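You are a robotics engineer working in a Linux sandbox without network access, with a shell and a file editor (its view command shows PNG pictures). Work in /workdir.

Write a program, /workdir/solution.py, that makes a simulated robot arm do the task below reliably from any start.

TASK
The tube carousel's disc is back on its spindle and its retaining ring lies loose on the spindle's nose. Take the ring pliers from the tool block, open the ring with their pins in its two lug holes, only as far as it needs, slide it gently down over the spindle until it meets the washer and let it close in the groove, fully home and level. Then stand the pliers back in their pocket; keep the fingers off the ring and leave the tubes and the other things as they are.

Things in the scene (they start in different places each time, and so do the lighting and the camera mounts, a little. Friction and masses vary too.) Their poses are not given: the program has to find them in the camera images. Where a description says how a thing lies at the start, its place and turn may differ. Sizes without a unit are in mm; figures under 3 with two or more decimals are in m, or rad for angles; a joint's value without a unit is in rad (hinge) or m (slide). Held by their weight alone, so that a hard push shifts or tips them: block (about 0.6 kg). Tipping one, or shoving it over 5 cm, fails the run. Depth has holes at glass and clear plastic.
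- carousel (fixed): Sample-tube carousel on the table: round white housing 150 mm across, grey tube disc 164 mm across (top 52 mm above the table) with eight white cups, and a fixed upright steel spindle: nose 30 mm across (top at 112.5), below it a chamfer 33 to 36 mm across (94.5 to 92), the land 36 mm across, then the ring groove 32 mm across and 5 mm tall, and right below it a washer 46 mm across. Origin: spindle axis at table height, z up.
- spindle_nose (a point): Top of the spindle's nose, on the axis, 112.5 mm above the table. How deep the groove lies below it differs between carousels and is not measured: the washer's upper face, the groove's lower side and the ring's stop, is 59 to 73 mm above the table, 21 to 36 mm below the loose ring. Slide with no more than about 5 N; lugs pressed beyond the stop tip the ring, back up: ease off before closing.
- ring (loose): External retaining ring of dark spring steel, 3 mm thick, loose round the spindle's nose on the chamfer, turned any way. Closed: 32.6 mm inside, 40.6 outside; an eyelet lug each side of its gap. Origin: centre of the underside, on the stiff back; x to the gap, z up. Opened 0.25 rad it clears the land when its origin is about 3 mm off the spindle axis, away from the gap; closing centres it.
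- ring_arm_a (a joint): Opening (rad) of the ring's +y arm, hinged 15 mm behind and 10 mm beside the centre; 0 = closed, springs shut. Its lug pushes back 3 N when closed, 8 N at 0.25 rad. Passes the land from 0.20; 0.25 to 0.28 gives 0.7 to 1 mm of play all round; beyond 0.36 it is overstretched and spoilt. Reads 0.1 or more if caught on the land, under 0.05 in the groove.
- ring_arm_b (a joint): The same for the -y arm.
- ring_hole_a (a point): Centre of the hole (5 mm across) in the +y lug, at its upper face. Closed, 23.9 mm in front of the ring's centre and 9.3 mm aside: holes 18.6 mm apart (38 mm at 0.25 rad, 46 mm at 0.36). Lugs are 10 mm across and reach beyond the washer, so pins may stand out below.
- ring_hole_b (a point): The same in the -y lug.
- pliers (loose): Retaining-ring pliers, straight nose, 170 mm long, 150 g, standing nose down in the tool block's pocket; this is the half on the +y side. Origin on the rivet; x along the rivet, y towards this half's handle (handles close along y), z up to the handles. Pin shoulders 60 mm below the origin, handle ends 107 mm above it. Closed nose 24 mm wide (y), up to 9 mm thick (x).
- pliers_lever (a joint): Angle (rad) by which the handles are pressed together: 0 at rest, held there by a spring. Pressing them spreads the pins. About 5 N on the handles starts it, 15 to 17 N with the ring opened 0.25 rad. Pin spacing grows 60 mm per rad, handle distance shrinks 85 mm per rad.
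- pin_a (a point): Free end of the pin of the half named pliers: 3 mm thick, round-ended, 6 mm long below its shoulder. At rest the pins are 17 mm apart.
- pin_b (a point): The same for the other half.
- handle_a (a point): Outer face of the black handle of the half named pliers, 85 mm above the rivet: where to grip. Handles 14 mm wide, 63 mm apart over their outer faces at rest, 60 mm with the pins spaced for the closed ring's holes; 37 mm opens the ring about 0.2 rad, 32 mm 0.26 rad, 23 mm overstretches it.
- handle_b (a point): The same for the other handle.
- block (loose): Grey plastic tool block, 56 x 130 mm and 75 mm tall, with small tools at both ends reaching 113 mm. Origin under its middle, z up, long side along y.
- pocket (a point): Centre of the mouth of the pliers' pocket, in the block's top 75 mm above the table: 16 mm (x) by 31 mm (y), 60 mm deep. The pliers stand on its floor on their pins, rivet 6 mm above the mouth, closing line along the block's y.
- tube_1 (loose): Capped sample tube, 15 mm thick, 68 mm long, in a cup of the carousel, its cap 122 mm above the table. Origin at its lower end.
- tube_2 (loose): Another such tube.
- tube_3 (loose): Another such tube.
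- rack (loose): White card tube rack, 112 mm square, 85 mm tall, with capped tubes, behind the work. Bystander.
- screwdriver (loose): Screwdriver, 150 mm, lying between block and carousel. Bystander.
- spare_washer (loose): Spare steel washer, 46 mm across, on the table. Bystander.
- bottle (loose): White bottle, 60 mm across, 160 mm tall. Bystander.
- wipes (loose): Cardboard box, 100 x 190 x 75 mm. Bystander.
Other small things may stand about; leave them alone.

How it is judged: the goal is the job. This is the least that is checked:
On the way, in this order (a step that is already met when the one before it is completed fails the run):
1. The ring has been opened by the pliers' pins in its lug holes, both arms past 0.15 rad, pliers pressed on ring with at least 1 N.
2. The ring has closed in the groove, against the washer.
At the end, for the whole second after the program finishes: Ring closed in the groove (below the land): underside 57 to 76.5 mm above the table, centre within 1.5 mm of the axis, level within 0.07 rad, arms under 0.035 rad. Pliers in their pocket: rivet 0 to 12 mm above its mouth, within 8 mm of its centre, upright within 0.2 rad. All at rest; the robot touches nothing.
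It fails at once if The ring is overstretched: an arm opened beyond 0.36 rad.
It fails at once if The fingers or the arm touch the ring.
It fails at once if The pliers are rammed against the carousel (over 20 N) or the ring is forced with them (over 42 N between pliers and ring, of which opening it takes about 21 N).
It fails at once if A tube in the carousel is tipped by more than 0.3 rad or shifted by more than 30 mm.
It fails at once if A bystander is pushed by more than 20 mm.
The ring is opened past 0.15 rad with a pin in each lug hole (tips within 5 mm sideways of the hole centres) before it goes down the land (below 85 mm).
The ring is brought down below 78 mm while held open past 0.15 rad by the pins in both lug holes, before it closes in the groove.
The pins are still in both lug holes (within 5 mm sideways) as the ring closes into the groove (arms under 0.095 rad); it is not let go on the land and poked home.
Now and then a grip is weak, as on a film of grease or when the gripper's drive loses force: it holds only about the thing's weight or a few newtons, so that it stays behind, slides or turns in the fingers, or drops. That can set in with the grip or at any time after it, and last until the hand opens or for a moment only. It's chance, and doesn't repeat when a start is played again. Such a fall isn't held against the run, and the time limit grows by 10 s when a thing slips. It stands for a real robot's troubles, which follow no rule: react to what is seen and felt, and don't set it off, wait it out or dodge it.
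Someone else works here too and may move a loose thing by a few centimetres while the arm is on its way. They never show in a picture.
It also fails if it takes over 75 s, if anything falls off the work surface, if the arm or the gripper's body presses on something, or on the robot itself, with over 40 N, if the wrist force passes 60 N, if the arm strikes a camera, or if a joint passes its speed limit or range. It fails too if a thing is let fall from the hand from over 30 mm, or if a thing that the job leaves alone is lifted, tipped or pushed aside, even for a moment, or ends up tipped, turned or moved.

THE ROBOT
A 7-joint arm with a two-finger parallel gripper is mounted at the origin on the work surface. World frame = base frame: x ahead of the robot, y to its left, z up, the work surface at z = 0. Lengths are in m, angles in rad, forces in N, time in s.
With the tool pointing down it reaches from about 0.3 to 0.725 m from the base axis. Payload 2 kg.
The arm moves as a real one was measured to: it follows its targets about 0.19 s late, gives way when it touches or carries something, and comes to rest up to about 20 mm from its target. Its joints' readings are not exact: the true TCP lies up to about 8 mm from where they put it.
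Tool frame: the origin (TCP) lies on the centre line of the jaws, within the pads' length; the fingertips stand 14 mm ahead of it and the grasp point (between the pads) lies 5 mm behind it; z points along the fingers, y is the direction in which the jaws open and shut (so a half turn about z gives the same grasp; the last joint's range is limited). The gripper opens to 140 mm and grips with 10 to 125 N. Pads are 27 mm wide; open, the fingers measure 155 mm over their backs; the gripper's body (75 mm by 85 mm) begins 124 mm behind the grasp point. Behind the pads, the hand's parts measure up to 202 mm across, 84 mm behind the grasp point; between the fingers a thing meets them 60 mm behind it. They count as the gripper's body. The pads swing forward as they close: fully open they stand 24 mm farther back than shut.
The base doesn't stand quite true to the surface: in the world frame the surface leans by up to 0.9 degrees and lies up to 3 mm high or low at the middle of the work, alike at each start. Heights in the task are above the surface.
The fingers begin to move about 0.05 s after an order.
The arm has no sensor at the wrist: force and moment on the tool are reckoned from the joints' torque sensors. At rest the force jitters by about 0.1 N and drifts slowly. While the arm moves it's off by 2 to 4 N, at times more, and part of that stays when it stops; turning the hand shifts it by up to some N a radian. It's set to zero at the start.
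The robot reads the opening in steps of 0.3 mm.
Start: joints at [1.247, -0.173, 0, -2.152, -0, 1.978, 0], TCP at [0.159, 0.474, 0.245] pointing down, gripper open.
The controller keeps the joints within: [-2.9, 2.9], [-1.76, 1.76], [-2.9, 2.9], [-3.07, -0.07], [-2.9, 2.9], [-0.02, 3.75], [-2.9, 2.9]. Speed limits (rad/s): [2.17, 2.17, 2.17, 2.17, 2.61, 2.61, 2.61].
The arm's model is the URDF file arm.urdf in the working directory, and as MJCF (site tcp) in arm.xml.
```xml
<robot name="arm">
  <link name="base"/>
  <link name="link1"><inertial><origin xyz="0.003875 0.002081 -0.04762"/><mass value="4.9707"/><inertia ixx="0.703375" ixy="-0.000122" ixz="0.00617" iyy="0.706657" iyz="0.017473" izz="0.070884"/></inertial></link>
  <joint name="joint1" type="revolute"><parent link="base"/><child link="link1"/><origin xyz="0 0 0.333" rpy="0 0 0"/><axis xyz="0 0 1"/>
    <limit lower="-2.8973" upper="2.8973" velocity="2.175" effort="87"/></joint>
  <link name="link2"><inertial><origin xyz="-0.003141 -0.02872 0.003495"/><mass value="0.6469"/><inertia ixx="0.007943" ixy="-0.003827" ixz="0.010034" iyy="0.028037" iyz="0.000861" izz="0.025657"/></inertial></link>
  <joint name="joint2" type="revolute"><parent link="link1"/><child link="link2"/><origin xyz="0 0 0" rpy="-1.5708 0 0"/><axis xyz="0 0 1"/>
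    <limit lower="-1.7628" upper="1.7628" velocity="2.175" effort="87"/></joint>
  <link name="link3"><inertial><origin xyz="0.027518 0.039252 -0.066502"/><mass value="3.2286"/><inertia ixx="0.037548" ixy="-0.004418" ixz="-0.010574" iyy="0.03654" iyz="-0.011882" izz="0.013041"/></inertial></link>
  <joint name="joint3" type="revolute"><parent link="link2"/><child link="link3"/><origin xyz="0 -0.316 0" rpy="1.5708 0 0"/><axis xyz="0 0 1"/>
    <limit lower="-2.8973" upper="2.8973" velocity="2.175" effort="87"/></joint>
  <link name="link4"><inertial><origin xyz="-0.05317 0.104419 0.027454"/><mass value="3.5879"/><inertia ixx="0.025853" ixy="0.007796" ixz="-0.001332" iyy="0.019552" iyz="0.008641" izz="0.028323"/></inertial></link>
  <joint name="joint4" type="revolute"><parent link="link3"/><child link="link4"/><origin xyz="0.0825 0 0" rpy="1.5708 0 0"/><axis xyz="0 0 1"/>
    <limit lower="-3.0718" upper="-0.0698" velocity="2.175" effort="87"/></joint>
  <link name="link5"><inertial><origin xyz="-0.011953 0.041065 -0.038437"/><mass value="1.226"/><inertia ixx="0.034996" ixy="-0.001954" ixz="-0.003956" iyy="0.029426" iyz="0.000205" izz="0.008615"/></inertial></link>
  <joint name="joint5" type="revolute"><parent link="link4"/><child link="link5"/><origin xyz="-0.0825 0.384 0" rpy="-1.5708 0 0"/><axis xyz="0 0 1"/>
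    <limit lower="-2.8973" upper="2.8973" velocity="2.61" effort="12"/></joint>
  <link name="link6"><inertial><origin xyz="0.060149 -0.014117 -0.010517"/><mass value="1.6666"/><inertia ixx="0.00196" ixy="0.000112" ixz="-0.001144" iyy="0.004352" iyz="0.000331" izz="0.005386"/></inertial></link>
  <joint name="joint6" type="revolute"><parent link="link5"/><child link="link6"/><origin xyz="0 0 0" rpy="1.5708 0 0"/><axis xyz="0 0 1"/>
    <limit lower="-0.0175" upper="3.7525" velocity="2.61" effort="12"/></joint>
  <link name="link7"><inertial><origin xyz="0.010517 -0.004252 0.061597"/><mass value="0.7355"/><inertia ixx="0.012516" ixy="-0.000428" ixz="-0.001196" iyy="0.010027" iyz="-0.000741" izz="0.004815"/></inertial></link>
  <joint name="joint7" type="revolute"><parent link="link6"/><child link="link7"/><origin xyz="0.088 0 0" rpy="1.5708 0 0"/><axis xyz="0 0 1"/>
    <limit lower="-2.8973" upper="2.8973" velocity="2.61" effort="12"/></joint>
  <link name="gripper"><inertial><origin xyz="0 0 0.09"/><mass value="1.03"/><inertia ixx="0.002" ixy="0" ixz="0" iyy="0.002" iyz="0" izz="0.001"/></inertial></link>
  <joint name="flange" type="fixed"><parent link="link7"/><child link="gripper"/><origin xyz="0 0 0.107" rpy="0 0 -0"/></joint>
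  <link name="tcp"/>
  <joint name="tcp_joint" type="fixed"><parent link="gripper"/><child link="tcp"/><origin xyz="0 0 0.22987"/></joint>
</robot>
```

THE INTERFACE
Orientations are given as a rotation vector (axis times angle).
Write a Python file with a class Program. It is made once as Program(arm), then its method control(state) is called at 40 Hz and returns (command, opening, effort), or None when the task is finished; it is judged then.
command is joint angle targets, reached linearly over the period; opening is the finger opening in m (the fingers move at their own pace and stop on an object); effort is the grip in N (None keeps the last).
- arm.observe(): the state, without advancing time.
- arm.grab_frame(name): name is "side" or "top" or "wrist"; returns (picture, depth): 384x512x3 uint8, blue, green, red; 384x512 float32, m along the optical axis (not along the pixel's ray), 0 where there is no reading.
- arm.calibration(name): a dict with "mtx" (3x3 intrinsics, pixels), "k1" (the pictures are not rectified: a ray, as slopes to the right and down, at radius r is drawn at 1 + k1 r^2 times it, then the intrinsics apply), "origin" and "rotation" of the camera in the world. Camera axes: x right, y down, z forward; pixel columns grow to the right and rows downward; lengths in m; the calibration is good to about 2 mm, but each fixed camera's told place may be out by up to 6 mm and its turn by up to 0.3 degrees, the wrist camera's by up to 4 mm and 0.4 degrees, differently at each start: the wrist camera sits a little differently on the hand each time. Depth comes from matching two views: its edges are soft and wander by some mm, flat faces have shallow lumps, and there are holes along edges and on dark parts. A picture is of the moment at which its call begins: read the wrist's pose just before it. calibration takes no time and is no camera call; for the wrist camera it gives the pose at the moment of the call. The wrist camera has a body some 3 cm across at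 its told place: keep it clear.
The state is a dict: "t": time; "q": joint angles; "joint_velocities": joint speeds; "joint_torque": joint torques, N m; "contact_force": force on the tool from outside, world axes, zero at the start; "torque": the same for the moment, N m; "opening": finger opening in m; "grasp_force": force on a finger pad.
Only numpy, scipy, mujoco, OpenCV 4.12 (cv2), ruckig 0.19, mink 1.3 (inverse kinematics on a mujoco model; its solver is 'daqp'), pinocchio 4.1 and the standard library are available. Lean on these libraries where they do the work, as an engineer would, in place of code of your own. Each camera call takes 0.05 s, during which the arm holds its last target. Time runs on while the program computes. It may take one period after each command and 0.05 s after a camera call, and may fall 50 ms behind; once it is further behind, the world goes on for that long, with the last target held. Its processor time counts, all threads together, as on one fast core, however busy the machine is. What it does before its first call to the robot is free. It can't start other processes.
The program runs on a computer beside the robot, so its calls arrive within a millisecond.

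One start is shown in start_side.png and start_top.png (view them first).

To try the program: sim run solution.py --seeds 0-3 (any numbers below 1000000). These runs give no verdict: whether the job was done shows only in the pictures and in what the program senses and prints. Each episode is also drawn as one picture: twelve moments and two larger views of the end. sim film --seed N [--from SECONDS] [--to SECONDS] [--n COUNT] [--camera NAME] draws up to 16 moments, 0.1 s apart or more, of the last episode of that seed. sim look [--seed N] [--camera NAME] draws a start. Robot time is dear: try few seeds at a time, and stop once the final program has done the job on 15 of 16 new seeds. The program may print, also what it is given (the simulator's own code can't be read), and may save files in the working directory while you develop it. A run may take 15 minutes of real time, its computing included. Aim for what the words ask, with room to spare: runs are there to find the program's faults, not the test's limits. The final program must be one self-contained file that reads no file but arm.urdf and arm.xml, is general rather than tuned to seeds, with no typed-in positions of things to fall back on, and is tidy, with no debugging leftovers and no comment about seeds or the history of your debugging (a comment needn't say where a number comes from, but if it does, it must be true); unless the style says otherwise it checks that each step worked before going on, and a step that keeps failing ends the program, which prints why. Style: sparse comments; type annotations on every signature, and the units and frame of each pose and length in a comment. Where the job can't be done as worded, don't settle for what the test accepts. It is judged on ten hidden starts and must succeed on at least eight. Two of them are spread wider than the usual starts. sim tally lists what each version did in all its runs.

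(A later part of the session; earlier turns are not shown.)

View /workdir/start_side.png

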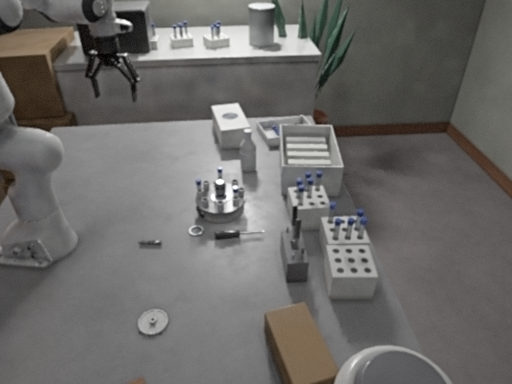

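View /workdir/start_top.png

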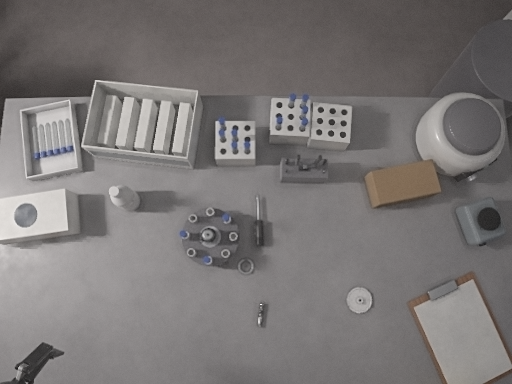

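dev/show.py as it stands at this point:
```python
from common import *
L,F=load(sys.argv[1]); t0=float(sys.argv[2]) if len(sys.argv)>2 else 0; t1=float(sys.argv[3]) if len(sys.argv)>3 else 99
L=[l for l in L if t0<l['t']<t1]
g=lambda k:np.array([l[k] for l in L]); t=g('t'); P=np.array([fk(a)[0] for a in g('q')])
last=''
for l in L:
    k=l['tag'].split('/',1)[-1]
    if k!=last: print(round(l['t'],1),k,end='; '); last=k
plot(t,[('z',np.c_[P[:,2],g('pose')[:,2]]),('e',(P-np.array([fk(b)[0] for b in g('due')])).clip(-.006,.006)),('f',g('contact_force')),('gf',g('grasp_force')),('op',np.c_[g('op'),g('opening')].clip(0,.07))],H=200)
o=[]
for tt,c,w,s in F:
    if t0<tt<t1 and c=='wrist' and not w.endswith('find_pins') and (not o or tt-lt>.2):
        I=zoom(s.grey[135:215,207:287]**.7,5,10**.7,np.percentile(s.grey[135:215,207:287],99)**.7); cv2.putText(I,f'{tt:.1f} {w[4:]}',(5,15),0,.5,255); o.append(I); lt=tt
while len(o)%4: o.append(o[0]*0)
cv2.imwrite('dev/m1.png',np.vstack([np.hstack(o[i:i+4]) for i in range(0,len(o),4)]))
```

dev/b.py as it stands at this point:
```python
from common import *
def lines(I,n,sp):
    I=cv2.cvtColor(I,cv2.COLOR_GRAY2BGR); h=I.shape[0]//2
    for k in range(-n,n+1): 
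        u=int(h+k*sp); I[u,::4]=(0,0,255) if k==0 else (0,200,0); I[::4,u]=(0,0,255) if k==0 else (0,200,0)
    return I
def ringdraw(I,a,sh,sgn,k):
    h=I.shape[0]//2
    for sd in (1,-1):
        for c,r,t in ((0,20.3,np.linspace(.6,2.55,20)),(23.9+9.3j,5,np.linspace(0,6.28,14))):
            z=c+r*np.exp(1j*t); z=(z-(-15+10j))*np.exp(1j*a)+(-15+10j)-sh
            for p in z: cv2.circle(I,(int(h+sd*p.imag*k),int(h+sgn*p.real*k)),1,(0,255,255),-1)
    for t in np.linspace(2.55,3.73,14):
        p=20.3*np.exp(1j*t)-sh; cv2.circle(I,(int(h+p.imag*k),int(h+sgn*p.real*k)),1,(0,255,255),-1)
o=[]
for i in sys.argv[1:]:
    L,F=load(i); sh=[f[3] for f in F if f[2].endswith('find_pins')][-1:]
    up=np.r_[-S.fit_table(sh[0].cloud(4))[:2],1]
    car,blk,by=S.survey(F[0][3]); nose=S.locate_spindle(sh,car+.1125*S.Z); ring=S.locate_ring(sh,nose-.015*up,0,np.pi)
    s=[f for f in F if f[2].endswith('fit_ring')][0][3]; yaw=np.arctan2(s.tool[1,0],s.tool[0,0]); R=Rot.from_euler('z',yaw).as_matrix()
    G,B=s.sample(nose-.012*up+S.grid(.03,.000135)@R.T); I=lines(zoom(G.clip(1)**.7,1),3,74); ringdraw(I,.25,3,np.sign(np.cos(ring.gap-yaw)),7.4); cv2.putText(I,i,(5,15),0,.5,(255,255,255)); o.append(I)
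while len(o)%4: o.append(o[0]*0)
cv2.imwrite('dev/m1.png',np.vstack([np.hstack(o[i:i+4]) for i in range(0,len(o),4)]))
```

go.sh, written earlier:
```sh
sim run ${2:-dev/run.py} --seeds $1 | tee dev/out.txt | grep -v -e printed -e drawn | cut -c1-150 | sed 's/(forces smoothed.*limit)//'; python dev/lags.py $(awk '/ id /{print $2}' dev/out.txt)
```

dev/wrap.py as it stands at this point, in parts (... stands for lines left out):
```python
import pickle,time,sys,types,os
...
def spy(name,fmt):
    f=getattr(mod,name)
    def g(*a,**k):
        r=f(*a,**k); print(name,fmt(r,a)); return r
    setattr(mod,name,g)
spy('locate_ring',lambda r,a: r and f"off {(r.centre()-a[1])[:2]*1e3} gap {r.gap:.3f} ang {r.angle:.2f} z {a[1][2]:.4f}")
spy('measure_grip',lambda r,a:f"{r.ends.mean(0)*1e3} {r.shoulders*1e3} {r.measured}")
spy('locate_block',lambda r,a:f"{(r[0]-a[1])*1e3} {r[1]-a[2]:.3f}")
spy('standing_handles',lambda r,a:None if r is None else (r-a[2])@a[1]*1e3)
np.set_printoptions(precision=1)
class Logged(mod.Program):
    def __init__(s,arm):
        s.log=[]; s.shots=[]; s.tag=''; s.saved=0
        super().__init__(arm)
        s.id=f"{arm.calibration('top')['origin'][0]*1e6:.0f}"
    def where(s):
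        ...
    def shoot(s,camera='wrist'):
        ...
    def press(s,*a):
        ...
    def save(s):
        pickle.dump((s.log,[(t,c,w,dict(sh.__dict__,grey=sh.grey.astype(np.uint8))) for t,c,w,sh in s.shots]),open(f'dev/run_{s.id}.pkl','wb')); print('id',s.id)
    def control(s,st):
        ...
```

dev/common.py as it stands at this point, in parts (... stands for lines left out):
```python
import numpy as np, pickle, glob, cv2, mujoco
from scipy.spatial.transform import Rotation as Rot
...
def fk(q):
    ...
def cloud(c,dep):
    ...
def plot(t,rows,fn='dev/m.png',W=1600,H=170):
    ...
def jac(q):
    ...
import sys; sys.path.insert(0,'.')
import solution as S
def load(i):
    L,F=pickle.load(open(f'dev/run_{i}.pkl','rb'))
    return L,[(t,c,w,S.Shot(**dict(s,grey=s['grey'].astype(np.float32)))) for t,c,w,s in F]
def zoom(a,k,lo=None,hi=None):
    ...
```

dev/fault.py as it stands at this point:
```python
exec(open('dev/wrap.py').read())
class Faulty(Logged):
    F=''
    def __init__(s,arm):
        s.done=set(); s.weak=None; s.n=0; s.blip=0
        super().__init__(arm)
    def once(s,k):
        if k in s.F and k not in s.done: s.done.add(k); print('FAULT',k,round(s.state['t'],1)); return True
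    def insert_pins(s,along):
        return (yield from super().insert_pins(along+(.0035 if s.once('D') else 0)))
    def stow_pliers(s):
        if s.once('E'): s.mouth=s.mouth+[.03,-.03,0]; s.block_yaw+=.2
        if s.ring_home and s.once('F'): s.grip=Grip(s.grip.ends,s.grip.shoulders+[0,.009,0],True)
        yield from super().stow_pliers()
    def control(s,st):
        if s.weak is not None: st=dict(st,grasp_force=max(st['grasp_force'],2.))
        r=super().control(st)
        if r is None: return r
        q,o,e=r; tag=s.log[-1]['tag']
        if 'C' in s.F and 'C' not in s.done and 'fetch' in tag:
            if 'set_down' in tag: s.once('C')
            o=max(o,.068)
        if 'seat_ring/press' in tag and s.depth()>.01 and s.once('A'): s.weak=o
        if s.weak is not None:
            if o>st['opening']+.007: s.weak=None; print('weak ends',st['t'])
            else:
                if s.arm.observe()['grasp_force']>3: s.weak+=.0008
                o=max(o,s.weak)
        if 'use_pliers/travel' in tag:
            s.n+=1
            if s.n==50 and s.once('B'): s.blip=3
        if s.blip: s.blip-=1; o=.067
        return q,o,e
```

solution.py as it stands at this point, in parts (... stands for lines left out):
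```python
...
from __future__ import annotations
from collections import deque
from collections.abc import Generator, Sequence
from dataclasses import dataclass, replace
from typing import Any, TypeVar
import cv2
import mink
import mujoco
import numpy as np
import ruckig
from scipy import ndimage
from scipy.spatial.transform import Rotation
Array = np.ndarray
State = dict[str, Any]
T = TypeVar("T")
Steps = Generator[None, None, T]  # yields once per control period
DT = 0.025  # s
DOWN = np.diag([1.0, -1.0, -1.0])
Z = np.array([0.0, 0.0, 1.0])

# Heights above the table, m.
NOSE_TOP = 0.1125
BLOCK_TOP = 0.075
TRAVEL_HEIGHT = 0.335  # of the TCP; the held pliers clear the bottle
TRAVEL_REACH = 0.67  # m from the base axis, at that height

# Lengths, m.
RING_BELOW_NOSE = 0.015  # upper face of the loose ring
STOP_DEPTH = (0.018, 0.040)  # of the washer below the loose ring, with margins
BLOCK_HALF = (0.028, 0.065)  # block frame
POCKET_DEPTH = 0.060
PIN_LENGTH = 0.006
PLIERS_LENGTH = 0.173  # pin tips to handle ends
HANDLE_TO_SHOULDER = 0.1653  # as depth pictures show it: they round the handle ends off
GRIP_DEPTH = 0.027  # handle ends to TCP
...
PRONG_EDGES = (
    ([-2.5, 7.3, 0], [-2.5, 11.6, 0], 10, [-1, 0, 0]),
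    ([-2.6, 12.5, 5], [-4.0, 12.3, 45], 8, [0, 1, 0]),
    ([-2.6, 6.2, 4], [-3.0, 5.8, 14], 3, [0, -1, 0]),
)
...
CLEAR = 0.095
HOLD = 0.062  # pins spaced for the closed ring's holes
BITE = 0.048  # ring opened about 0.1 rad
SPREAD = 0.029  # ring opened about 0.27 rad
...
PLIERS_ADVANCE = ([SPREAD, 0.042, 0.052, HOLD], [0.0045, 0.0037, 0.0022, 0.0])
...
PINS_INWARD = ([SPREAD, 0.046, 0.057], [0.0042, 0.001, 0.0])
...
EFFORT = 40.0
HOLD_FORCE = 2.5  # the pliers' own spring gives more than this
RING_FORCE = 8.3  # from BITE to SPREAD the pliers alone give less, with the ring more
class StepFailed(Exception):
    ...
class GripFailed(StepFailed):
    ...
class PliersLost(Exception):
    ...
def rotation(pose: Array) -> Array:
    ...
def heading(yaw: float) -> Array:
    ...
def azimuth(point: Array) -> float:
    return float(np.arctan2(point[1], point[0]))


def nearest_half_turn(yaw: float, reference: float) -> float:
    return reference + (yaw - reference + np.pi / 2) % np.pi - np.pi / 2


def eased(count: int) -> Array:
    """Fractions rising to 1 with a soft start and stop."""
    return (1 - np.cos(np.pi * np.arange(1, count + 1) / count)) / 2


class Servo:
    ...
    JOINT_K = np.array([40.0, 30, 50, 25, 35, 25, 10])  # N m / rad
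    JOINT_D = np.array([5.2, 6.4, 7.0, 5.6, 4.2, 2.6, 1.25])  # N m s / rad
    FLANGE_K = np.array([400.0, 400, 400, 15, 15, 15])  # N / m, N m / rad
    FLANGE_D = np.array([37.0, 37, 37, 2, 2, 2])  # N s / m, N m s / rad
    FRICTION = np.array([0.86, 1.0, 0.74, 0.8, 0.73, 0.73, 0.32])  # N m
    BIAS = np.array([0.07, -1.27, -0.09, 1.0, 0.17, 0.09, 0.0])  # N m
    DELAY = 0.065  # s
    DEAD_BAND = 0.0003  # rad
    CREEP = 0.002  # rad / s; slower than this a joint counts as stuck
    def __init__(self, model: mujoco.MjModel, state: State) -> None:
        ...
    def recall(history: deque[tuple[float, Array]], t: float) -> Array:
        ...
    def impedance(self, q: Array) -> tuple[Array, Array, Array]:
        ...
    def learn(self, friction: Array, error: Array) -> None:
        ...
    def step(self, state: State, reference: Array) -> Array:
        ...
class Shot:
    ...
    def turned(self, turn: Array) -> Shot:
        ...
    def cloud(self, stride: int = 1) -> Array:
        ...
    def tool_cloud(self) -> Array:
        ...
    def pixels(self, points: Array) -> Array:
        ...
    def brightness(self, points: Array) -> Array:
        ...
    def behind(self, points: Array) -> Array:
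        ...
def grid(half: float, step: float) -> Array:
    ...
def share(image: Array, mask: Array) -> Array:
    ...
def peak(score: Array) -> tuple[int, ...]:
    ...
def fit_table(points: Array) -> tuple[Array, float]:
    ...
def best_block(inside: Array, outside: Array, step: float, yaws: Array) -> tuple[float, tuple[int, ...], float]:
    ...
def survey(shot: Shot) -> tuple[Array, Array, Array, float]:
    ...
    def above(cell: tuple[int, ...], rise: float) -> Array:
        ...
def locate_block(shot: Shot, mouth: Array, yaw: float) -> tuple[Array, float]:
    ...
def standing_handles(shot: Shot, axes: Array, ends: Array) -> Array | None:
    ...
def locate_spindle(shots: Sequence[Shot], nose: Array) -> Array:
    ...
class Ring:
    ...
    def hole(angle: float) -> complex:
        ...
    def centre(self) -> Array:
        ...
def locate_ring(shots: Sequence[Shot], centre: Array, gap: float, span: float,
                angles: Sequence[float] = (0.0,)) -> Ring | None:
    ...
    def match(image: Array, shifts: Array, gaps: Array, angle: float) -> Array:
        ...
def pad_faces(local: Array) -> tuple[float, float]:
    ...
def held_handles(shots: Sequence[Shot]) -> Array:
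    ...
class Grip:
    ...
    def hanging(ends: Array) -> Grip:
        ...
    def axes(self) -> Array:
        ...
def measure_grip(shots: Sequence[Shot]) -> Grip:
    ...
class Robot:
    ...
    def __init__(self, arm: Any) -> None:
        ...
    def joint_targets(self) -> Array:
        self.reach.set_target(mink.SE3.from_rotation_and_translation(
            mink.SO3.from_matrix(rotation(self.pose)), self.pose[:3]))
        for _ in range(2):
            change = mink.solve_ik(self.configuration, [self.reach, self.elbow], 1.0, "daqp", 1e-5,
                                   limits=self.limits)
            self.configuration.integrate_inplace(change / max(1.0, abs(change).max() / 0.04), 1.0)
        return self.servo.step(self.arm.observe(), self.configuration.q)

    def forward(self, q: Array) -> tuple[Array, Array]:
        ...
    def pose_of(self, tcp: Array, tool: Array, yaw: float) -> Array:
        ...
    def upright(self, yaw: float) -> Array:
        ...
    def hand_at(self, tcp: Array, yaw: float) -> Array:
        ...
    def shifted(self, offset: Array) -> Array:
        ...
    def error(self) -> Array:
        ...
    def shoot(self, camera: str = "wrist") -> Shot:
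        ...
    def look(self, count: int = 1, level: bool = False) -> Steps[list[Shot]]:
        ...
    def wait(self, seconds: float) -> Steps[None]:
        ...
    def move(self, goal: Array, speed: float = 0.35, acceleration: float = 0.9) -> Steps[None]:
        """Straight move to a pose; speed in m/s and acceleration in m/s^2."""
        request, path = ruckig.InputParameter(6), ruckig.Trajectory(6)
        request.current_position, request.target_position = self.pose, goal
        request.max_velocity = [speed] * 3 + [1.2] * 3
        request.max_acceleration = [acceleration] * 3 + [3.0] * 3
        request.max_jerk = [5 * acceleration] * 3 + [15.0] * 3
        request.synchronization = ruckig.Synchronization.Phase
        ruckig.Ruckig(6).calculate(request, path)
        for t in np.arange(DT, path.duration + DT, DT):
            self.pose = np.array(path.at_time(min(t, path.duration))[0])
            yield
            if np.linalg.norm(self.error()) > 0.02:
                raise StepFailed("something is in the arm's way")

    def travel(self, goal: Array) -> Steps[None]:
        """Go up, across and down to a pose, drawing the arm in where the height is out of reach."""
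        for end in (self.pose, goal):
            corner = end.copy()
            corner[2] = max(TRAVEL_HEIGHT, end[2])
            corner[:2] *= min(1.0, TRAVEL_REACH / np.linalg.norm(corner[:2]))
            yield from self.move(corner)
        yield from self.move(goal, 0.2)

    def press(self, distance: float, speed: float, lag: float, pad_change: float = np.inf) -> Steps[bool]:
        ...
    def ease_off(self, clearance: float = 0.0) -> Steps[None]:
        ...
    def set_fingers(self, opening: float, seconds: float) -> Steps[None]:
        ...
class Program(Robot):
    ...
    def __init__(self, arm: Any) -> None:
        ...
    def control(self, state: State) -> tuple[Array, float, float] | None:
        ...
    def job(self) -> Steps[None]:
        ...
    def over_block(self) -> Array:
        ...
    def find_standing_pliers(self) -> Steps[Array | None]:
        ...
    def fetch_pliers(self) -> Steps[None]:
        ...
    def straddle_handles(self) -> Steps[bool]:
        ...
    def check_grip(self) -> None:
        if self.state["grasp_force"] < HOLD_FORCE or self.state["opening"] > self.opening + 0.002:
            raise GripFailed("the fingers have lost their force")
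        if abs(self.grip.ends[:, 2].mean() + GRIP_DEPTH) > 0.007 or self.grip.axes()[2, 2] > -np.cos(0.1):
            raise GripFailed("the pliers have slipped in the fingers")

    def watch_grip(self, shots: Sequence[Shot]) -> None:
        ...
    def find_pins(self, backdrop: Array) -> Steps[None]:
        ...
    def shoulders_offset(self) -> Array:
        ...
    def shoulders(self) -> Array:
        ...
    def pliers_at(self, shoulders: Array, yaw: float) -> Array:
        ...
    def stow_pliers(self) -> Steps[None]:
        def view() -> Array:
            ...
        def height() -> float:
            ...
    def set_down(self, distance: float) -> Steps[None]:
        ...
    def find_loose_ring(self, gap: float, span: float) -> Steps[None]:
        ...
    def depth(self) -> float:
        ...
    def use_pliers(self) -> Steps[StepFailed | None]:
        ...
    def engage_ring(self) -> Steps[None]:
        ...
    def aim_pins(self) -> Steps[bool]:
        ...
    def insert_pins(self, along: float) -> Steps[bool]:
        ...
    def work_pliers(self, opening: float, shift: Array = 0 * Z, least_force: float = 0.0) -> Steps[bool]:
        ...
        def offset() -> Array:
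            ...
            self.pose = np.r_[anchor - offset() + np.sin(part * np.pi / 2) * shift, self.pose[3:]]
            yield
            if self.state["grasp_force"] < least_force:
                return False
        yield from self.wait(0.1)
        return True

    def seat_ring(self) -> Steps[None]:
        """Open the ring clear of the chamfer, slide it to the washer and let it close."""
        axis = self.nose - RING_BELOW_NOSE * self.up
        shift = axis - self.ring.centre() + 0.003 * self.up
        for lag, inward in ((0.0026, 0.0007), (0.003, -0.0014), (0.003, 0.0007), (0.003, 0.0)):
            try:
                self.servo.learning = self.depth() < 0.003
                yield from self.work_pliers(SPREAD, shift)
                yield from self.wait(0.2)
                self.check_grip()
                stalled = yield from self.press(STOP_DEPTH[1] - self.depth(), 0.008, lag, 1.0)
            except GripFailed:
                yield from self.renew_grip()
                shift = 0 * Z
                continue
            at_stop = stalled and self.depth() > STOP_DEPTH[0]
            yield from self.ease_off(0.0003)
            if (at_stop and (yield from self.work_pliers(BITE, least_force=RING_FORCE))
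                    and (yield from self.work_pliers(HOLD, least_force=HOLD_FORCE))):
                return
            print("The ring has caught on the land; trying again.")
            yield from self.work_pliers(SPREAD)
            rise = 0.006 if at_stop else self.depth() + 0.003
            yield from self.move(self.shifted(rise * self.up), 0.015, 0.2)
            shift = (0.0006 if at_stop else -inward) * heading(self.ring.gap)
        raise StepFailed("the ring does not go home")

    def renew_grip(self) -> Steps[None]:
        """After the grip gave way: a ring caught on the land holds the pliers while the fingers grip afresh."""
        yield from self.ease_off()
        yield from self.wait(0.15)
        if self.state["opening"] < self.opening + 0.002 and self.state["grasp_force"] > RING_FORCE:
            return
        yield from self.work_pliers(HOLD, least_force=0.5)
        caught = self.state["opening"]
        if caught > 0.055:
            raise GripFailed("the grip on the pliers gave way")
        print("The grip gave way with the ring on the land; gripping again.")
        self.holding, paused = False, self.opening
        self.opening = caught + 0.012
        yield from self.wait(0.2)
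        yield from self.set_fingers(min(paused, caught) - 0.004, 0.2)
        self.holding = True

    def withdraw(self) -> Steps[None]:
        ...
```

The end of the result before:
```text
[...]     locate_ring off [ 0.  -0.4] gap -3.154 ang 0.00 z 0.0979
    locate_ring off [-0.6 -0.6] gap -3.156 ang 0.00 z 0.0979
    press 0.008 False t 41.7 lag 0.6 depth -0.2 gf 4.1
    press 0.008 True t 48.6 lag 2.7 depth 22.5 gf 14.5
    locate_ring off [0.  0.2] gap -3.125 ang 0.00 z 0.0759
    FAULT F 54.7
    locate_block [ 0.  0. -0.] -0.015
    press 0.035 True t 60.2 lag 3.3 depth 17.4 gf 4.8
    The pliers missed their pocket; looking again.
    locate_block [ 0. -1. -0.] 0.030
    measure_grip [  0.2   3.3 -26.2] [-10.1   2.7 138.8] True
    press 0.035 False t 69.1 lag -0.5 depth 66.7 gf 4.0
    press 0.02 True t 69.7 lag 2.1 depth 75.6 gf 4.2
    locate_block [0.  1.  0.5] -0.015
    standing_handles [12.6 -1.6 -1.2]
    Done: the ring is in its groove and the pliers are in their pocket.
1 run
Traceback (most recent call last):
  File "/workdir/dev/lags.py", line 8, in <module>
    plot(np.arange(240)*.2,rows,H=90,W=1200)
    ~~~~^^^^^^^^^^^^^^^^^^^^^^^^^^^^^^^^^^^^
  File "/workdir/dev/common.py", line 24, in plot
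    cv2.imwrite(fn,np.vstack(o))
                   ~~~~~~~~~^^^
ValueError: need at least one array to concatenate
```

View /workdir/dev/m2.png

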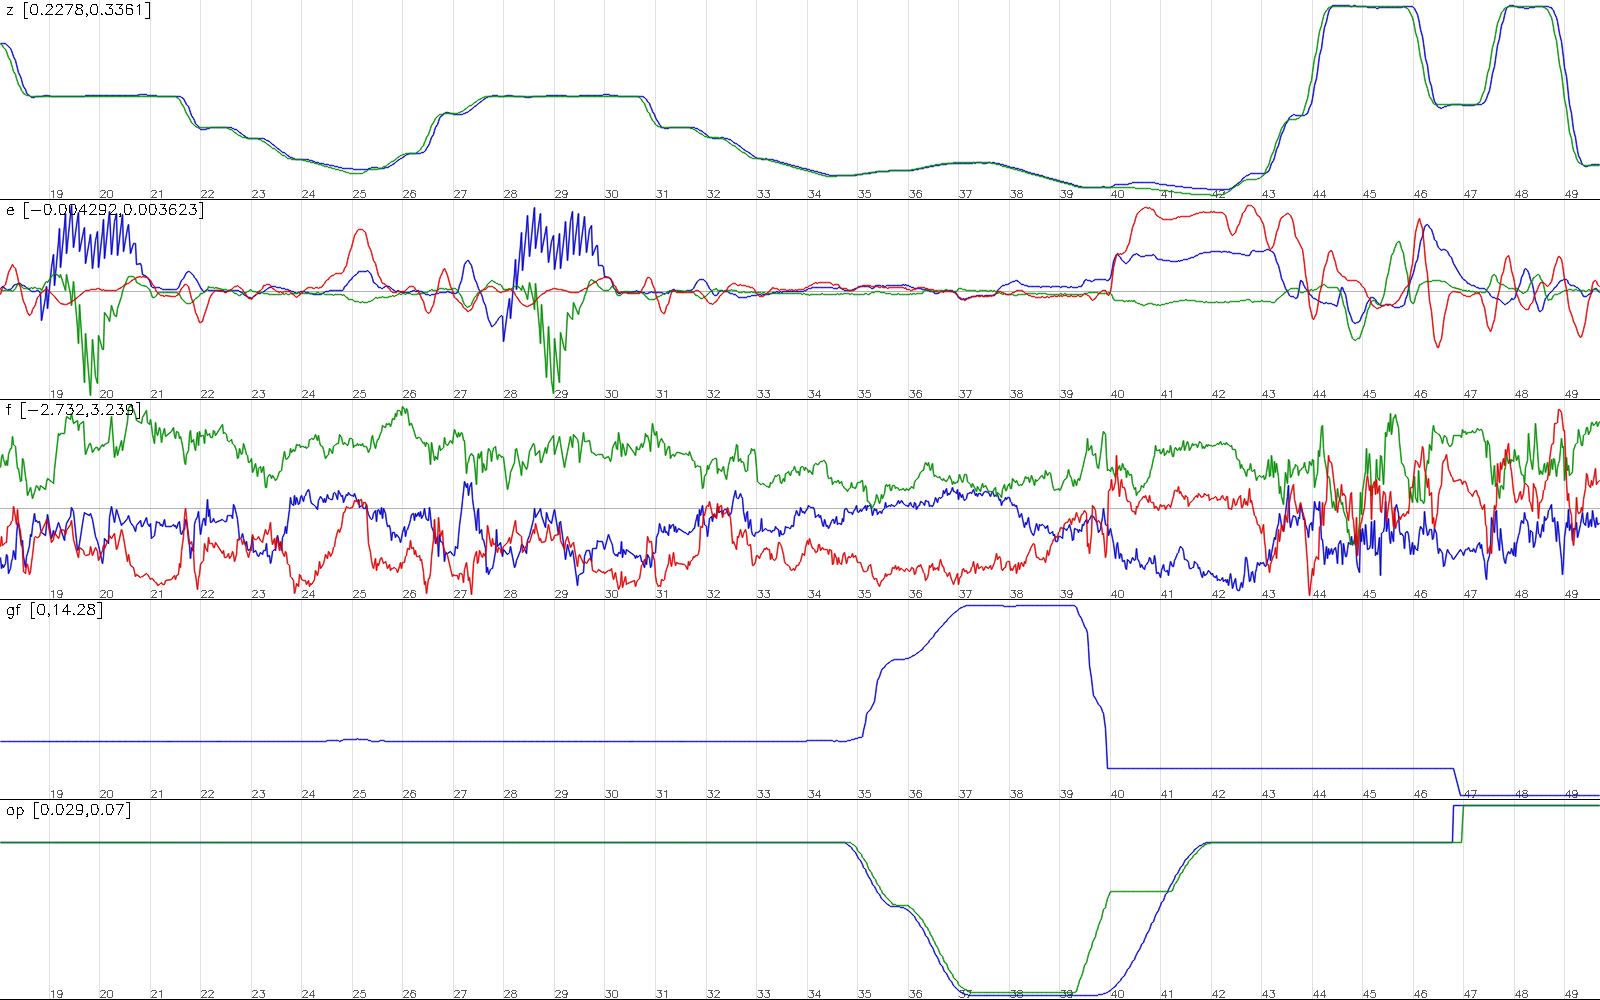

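```bash
cd /workdir; sim film --seed 12 --from 39 --to 45 --n 12 --camera wrist; sed -i "s/dict(sh.__dict__,grey=sh.grey.astype(np.uint8))/dict(sh.__dict__,grey=sh.grey.astype(np.uint8),depth=sh.depth.astype(np.float16) if w.endswith('find_pins') else sh.depth)/" dev/wrap.py; sed -i "s/grey=s\['grey'\].astype(np.float32)/grey=s['grey'].astype(np.float32),depth=s['depth'].astype(np.float32)/" dev/common.py; ls -t pics | head -1
```

```text
picture: /workdir/pics/part_0_12.png
part_0_12.png
```

View /workdir/pics/part_0_12.png

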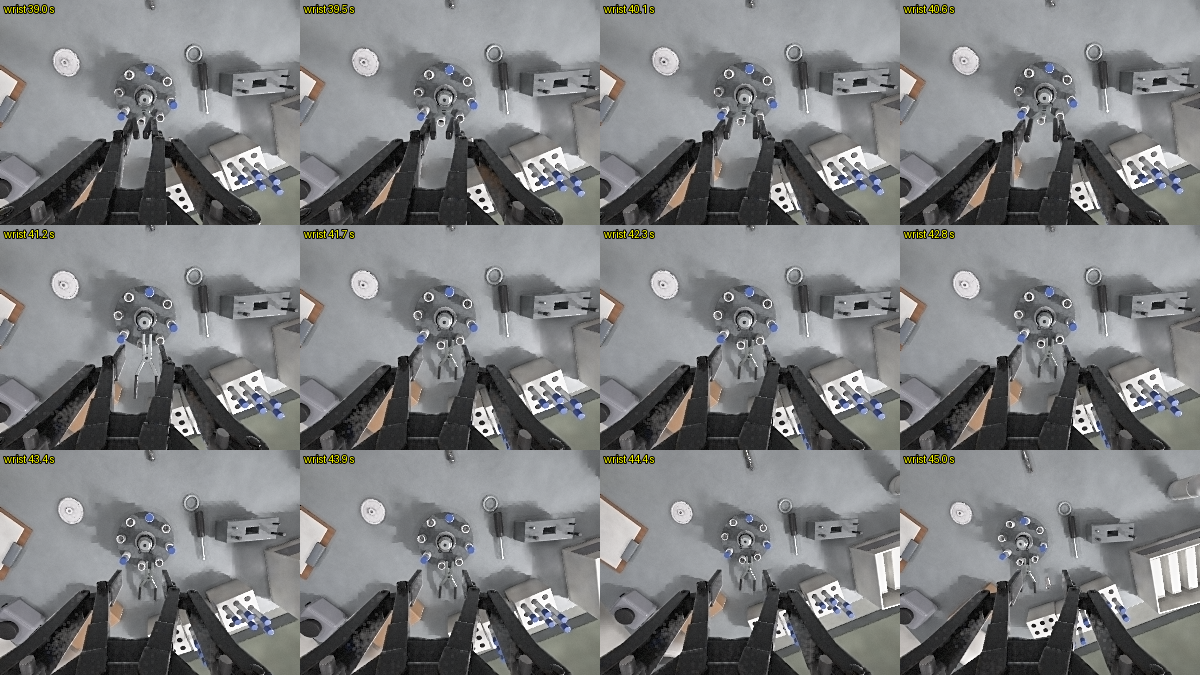

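```bash
cd /workdir; python - <<'E'
s=open('solution.py').read()
def rep(a,b):
    global s
    assert s.count(a)==1,(a,s.count(a)); s=s.replace(a,b)
rep('''        self.holding, paused = False, self.opening
        self.opening = caught + 0.012
        yield from self.wait(0.2)
        yield from self.set_fingers(min(paused, caught) - 0.004, 0.2)
        self.holding = True
''','''        self.holding, paused = False, self.opening
        self.opening = caught + 0.012
        yield from self.wait(0.1)
        self.opening = min(paused, caught) - 0.006
        yield from self.wait(0.3)
        self.holding = True
''')
rep("a ring caught on the land holds the pliers while the fingers grip afresh.","a ring caught on the land holds the pliers up just long enough to grip afresh.")
rep("-np.cos(0.1)","-np.cos(0.13)")
open('solution.py','w').write(s)
s=open('dev/fault.py').read()
s=s.replace("if s.weak is not None: st=","if s.weak is not None and s.opening<st['opening']-.0015: st=").replace("s.weak+=.0008","s.weak+=.0004")
open('dev/fault.py','w').write(s)
E
(cat dev/fault.py; echo "class Program(Faulty): F='A'") > dev/f_A.py; sh dev/go.sh 12 dev/f_A.py; python dev/show.py 412161 18 40 >/dev/null
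```

View /workdir/dev/m.png

```text
seed 12: ran (54.92 s, 0.37 s of it while the program computed)
  peaks : {'wrist_N': 3.33, 'joint_speed': 0.5}
    locate_ring off [-0.2  0. ] gap -0.475 ang 0.00 z 0.0996
    locate_block [ 1.  -7.   1.7] -0.015
    standing_handles [ 0.9  0.2 -0.5]
    standing_handles [-0.6 -0.1 -0.1]
    standing_handles [-0.9 -0.2 -0. ]
    measure_grip [ -0.6   0.3 -25.8] [ -0.1   0.8 139.5] True
    locate_ring off [-0.2  0.2] gap -0.472 ang 0.00 z 0.0997
    locate_ring off [0.2 0. ] gap -0.487 ang 0.00 z 0.0997
    press 0.008 False t 19.3 lag 0.4 depth -0.0 gf 4.1
    FAULT A 24.2
    The grip gave way with the ring on the land; gripping again.
    weak ends 26.2833
    press 0.008 True t 30.3 lag 3.2 depth 25.3 gf 13.9
    The ring has caught on the land; trying again.
    press 0.008 True t 35.2 lag 3.1 depth 25.3 gf 13.9
    locate_ring off [-0.8  0.6] gap -0.476 ang 0.00 z 0.0751
    locate_block [ 1.  -1.  -0.1] -0.000
    measure_grip [  3.6   0.1 -24.1] [ -2.6   0.8 141.1] True
    press 0.035 False t 50.6 lag -0.5 depth 67.1 gf 4.0
    press 0.02 True t 51.3 lag 2.2 depth 76.8 gf 4.3
    locate_block [-2.   1.   0.3] 0.015
    standing_handles [ 9.6 -0.1 -0.8]
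    Done: the ring is in its groove and the pliers are in their pocket.
    id 412161
1 run
```

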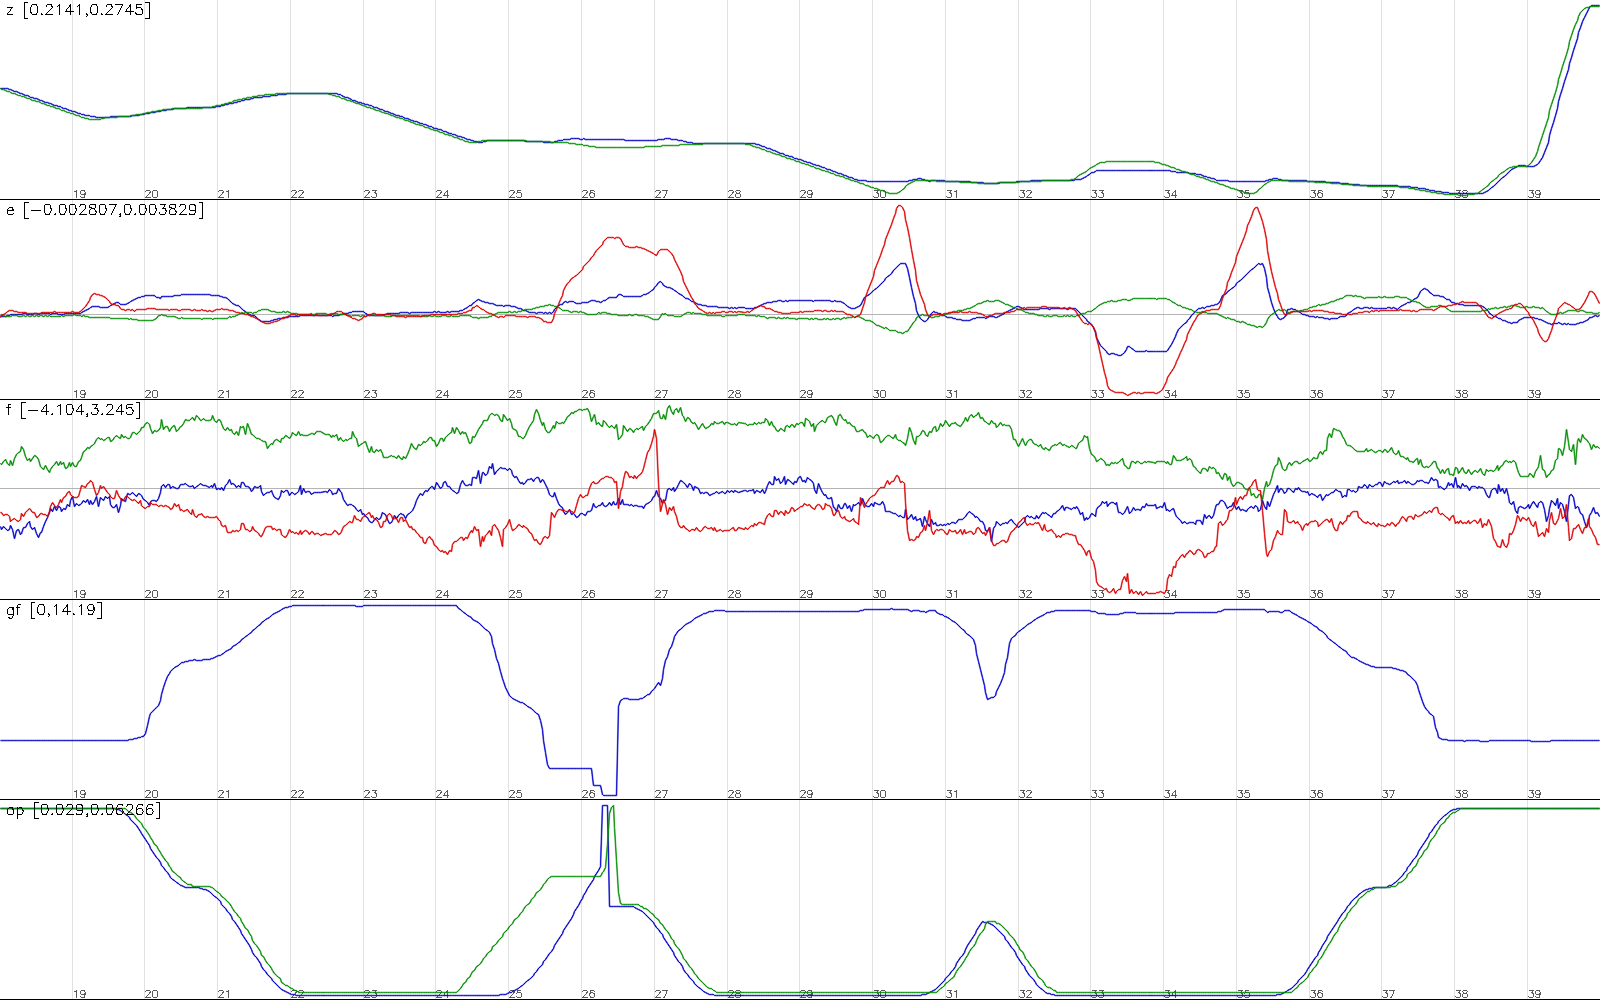

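```bash
cd /workdir; python - <<'E'
s=open('solution.py').read()
def rep(a,b):
    global s
    assert s.count(a)==1,(a,s.count(a)); s=s.replace(a,b)
rep("caught > 0.055","caught > 0.058")
rep('''        for _ in range(2):
            change = mink.solve_ik(self.configuration, [self.reach, self.elbow], 1.0, "daqp", 1e-5,
                                   limits=self.limits)
            self.configuration.integrate_inplace(change / max(1.0, abs(change).max() / 0.04), 1.0)
''','''        last = self.configuration.q
        for _ in range(2):
            change = mink.solve_ik(self.configuration, [self.reach, self.elbow], 1.0, "daqp", 1e-5,
                                   limits=self.limits)
            self.configuration.integrate_inplace(change, 1.0)
        change = self.configuration.q - last
        self.configuration.update(last + change / max(1.0, abs(change).max() / (JOINT_SPEED * DT)))
''')
rep("DOWN = np","JOINT_SPEED = 1.7  # rad / s\nDOWN = np")
rep('''def eased(''','''def within_reach(pose: Array, margin: float) -> Array:
    """The pose, drawn towards the base if the arm would come within margin (m) of being stretched."""
    reach = 0.088 + np.sqrt((0.719 - margin) ** 2 - (pose[2] + 0.004) ** 2)  # from the link lengths
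    return np.r_[pose[:2] * min(1.0, reach / np.linalg.norm(pose[:2])), pose[2:]]


def eased(''')
rep("TRAVEL_REACH = 0.67  # m from the base axis, at that height\n","")
rep('''            corner[:2] *= min(1.0, TRAVEL_REACH / np.linalg.norm(corner[:2]))
            yield from self.move(corner)''','''            yield from self.move(within_reach(corner, 0.04))''')
rep("self.pose, goal\n        request.max_v","self.pose, within_reach(goal, 0.005)\n        request.max_v")
a=s.index('    def seat_ring'); b=s.index('    def renew_grip')
s=s[:a]+'''    def seat_ring(self) -> Steps[None]:
        """Open the ring clear of the chamfer, slide it to the washer and let it close."""
        axis = self.nose - RING_BELOW_NOSE * self.up
        shift = axis - self.ring.centre() + 0.003 * self.up
        for inward in (0.0007, -0.0014, 0.0007, 0.0):
            try:
                self.servo.learning = self.depth() < 0.003
                yield from self.spread_ring(shift)
                stalled = yield from self.press(STOP_DEPTH[1] - self.depth(), 0.008, 0.0026, 1.0)
                at_stop = stalled and self.depth() > STOP_DEPTH[0]
                yield from self.ease_off(0.0003)
                if (at_stop and (yield from self.work_pliers(BITE, least_force=RING_FORCE))
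                        and (yield from self.work_pliers(HOLD, least_force=HOLD_FORCE))):
                    return
                print("The ring has caught on the land; trying again.")
                yield from self.spread_ring()
                rise = 0.006 if at_stop else self.depth() + 0.003
                yield from self.move(self.shifted(rise * self.up), 0.015, 0.2)
                shift = (0.0006 if at_stop else -inward) * heading(self.ring.gap)
            except GripFailed:
                yield from self.renew_grip()
                shift = 0 * Z
        raise StepFailed("the ring does not go home")

    def spread_ring(self, shift: Array = 0 * Z) -> Steps[None]:
        yield from self.work_pliers(SPREAD, shift)
        yield from self.wait(0.2)
        self.check_grip()
        if self.state["grasp_force"] < RING_FORCE + 1:
            raise GripFailed("the ring has come off the pins")

'''+s[b:]
open('solution.py','w').write(s)
s=open('dev/wrap.py').read()
s=s.replace("spy('standing_handles'","0 and spy('standing_handles'")
open('dev/wrap.py','w').write(s)
E
rm dev/run_*.pkl; sh dev/go.sh 100-109 | grep -v -e 'press 0.0[23]' ; python dev/b.py $(awk '/ id /{print $2}' dev/out.txt) 2>&1 | tail -1
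```

View /workdir/dev/m.png

```text
seed 100: ran (42.6 s, 0.38 s of it while the program computed)
  peaks : {'wrist_N': 3.37, 'joint_speed': 0.65}
    locate_ring off [-0.2  0.6] gap -1.205 ang 0.00 z 0.0987
    locate_block [ 5.  -2.   5.6] -0.060
    measure_grip [  0.5   0.6 -25.4] [  1.2   1.6 139.9] True
    locate_ring off [0.  0.6] gap -1.194 ang 0.00 z 0.0986
    locate_ring off [0.  0.4] gap -1.193 ang 0.00 z 0.0986
    press 0.008 False t 18.6 lag 0.3 depth -0.1 gf 4.0
    press 0.008 True t 26.0 lag 2.8 depth 27.4 gf 14.7
    locate_ring off [0.  0.4] gap -1.182 ang 0.00 z 0.0720
    locate_block [1.  1.  0.1] -0.000
    locate_block [ 0.  -1.   0.1] -0.015
    Done: the ring is in its groove and the pliers are in their pocket.
    id 419666
seed 101: ran (42.91 s, 0.41 s of it while the program computed)
  peaks : {'wrist_N': 3.27, 'joint_speed': 0.68}
    locate_ring off [-0.4  0. ] gap 1.035 ang 0.00 z 0.0980
    locate_block [ 7. -2.  6.] -0.075
    measure_grip [  0.3  -0.5 -26.1] [  0.2  -0.1 139.2] True
    locate_ring off [ 0.  -0.4] gap 1.046 ang 0.00 z 0.0984
    locate_ring off [0.  0.2] gap 1.047 ang 0.00 z 0.0984
    press 0.008 False t 19.2 lag 0.5 depth -0.0 gf 4.0
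    press 0.008 True t 26.3 lag 2.7 depth 24.3 gf 14.8
    locate_ring off [-0.2 -0.2] gap 1.031 ang 0.00 z 0.0747
    locate_block [ 2. -1.  0.] -0.000
    locate_block [-1.  1. -0.] -0.000
    Done: the ring is in its groove and the pliers are in their pocket.
    id 407601
seed 102: ran (46.37 s, 0.49 s of it while the program computed)
  peaks : {'wrist_N': 3.5, 'joint_speed': 0.53}
    locate_ring off [0.2 0.4] gap 2.497 ang 0.00 z 0.0979
    locate_block [ -4.  -12.   -1.2] 0.045
    measure_grip [  0.2   0.3 -25.5] [  0.4   1.4 139.8] True
    locate_ring off [-0.4 -0.4] gap 2.454 ang 0.00 z 0.0984
    locate_ring off [0.  0.8] gap 2.466 ang 0.00 z 0.0984
    press 0.008 False t 20.9 lag 0.2 depth 0.2 gf 4.1
    press 0.008 True t 28.7 lag 3.5 depth 29.8 gf 15.8
    locate_ring off [ 0.  -0.2] gap 2.471 ang 0.00 z 0.0689
    locate_block [ 1.   1.  -0.1] 0.015
    locate_block [-1.  -1.   0.1] -0.000
    Done: the ring is in its groove and the pliers are in their pocket.
    id 402361
seed 103: ran (43.4 s, 0.28 s of it while the program computed)
  peaks : {'wrist_N': 3.13, 'joint_speed': 0.5}
    locate_ring off [-0.2  0.4] gap -1.275 ang 0.00 z 0.0961
    locate_block [  5.  -11.    3.8] 0.015
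    measure_grip [  0.3  -1.8 -26.1] [  1.   -1.  139.2] True
    locate_ring off [0.  0.4] gap -1.280 ang 0.00 z 0.0962
    locate_ring off [0.2 0. ] gap -1.279 ang 0.00 z 0.0962
    press 0.008 False t 19.6 lag 0.3 depth -0.1 gf 4.0
    press 0.008 True t 26.6 lag 2.8 depth 23.6 gf 15.2
    locate_ring off [-0.6  0.2] gap -1.276 ang 0.00 z 0.0735
    locate_block [ 1.   0.  -0.2] 0.015
    locate_block [-1.   0.   0.3] -0.015
    Done: the ring is in its groove and the pliers are in their pocket.
    id 413213
seed 104: ran (3.55 s, 0.12 s of it while the program computed)
  peaks : {'wrist_N': 1.89, 'joint_speed': 0.36}
    Stopped: the spindle's nose is not seen.
    id 426180
seed 105: ran (45.03 s, 0.43 s of it while the program computed)
  peaks : {'wrist_N': 3.17, 'joint_speed': 0.45}
    locate_ring off [0.6 0.4] gap -1.415 ang 0.00 z 0.0992
    locate_block [ -4.  -16.    1.6] 0.045
    measure_grip [ -1.8  -3.4 -25.8] [ -0.1  -4.7 139.5] True
    locate_ring off [ 0.4 -0.4] gap -1.404 ang 0.00 z 0.0987
    locate_ring off [-0.6 -2. ] gap -1.376 ang 0.00 z 0.0987
    press 0.008 False t 20.3 lag 0.6 depth -0.5 gf 4.1
    press 0.008 True t 27.3 lag 2.7 depth 22.9 gf 14.9
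    locate_ring off [-0.2  0.6] gap -1.387 ang 0.00 z 0.0765
    locate_block [ 1.  0. -0.] -0.015
    locate_block [-1.   0.   0.2] 0.030
    Done: the ring is in its groove and the pliers are in their pocket.
    id 398577
seed 106: ran (46.3 s, 0.38 s of it while the program computed)
  peaks : {'wrist_N': 3.08, 'joint_speed': 0.52}
    locate_ring off [-0.6  0. ] gap 1.280 ang 0.00 z 0.0995
    locate_block [6.  2.  1.8] 0.075
    measure_grip [ -1.6  -0.4 -24.9] [ -0.1  -0.9 140.4] True
    locate_ring off [0. 0.] gap 1.299 ang 0.00 z 0.0999
    locate_ring off [0.2 0.6] gap 1.292 ang 0.00 z 0.0999
    press 0.008 False t 20.5 lag 0.1 depth 0.4 gf 4.1
    press 0.008 True t 28.7 lag 2.6 depth 34.2 gf 14.2
    locate_ring off [-0.2 -0.4] gap 1.296 ang 0.00 z 0.0659
    locate_block [1.  0.  0.1] -0.000
    locate_block [-1.  1. -0.] -0.000
    Done: the ring is in its groove and the pliers are in their pocket.
    id 399941
seed 107: ran (43.58 s, 0.38 s of it while the program computed)
  peaks : {'wrist_N': 3.37, 'joint_speed': 0.57}
    locate_ring off [-0.4  0.2] gap -0.435 ang 0.00 z 0.0981
    locate_block [ 5.  4. 11.] 0.030
    measure_grip [ -0.3  -0.9 -25.3] [ -0.   -1.1 140. ] True
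    locate_ring off [-0.4  0.2] gap -0.432 ang 0.00 z 0.0987
    locate_ring off [ 0.  -0.2] gap -0.423 ang 0.00 z 0.0987
    press 0.008 False t 19.4 lag -0.0 depth 0.5 gf 4.0
    press 0.008 True t 26.9 lag 2.6 depth 28.2 gf 14.9
    locate_ring off [-0.6 -0.2] gap -0.443 ang 0.00 z 0.0709
    locate_block [1.  1.  0.7] -0.000
    locate_block [-1.   0.  -0.3] -0.015
    Done: the ring is in its groove and the pliers are in their pocket.
    id 395970
seed 108: ran (43.68 s, 0.38 s of it while the program computed)
  peaks : {'wrist_N': 3.31, 'joint_speed': 0.55}
    locate_ring off [-0.2 -0.4] gap -2.419 ang 0.00 z 0.0971
    locate_block [ 4.  -5.  -0.8] -0.000
    measure_grip [  0.5   0.3 -25.6] [  1.7   0.1 139.7] True
    locate_ring off [-0.2  0. ] gap -2.416 ang 0.00 z 0.0971
    locate_ring off [ 0.2 -0.4] gap -2.407 ang 0.00 z 0.0971
    press 0.008 False t 19.3 lag 0.3 depth 0.0 gf 4.1
    press 0.008 True t 26.6 lag 2.7 depth 26.7 gf 15.1
    locate_ring off [-0.2  0.4] gap -2.392 ang 0.00 z 0.0711
    locate_block [ 1.  -1.   0.1] -0.000
    locate_block [-1.  0. -0.] 0.015
    Done: the ring is in its groove and the pliers are in their pocket.
    id 420456
seed 109: ran (46.03 s, 0.36 s of it while the program computed)
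  peaks : {'wrist_N': 3.22, 'joint_speed': 0.65}
    locate_ring off [0.  0.2] gap 2.737 ang 0.00 z 0.0980
    locate_block [9.  7.  1.1] -0.000
    measure_grip [ -0.2  -3.7 -25.4] [ -0.2  -5.1 139.9] True
    locate_ring off [0. 0.] gap 2.732 ang 0.00 z 0.0981
    locate_ring off [0.  0.2] gap 2.749 ang 0.00 z 0.0981
    press 0.008 False t 21.0 lag 0.1 depth 0.2 gf 4.1
    press 0.008 True t 28.5 lag 2.7 depth 27.8 gf 14.7
    locate_ring off [ 0.2 -0.2] gap 2.757 ang 0.00 z 0.0704
    locate_block [1.  1.  0.2] -0.000
    locate_block [-1.   0.   0.1] -0.000
    Done: the ring is in its groove and the pliers are in their pocket.
    id 407738
10 run
TypeError: bad operand type for unary -: 'tuple'
```

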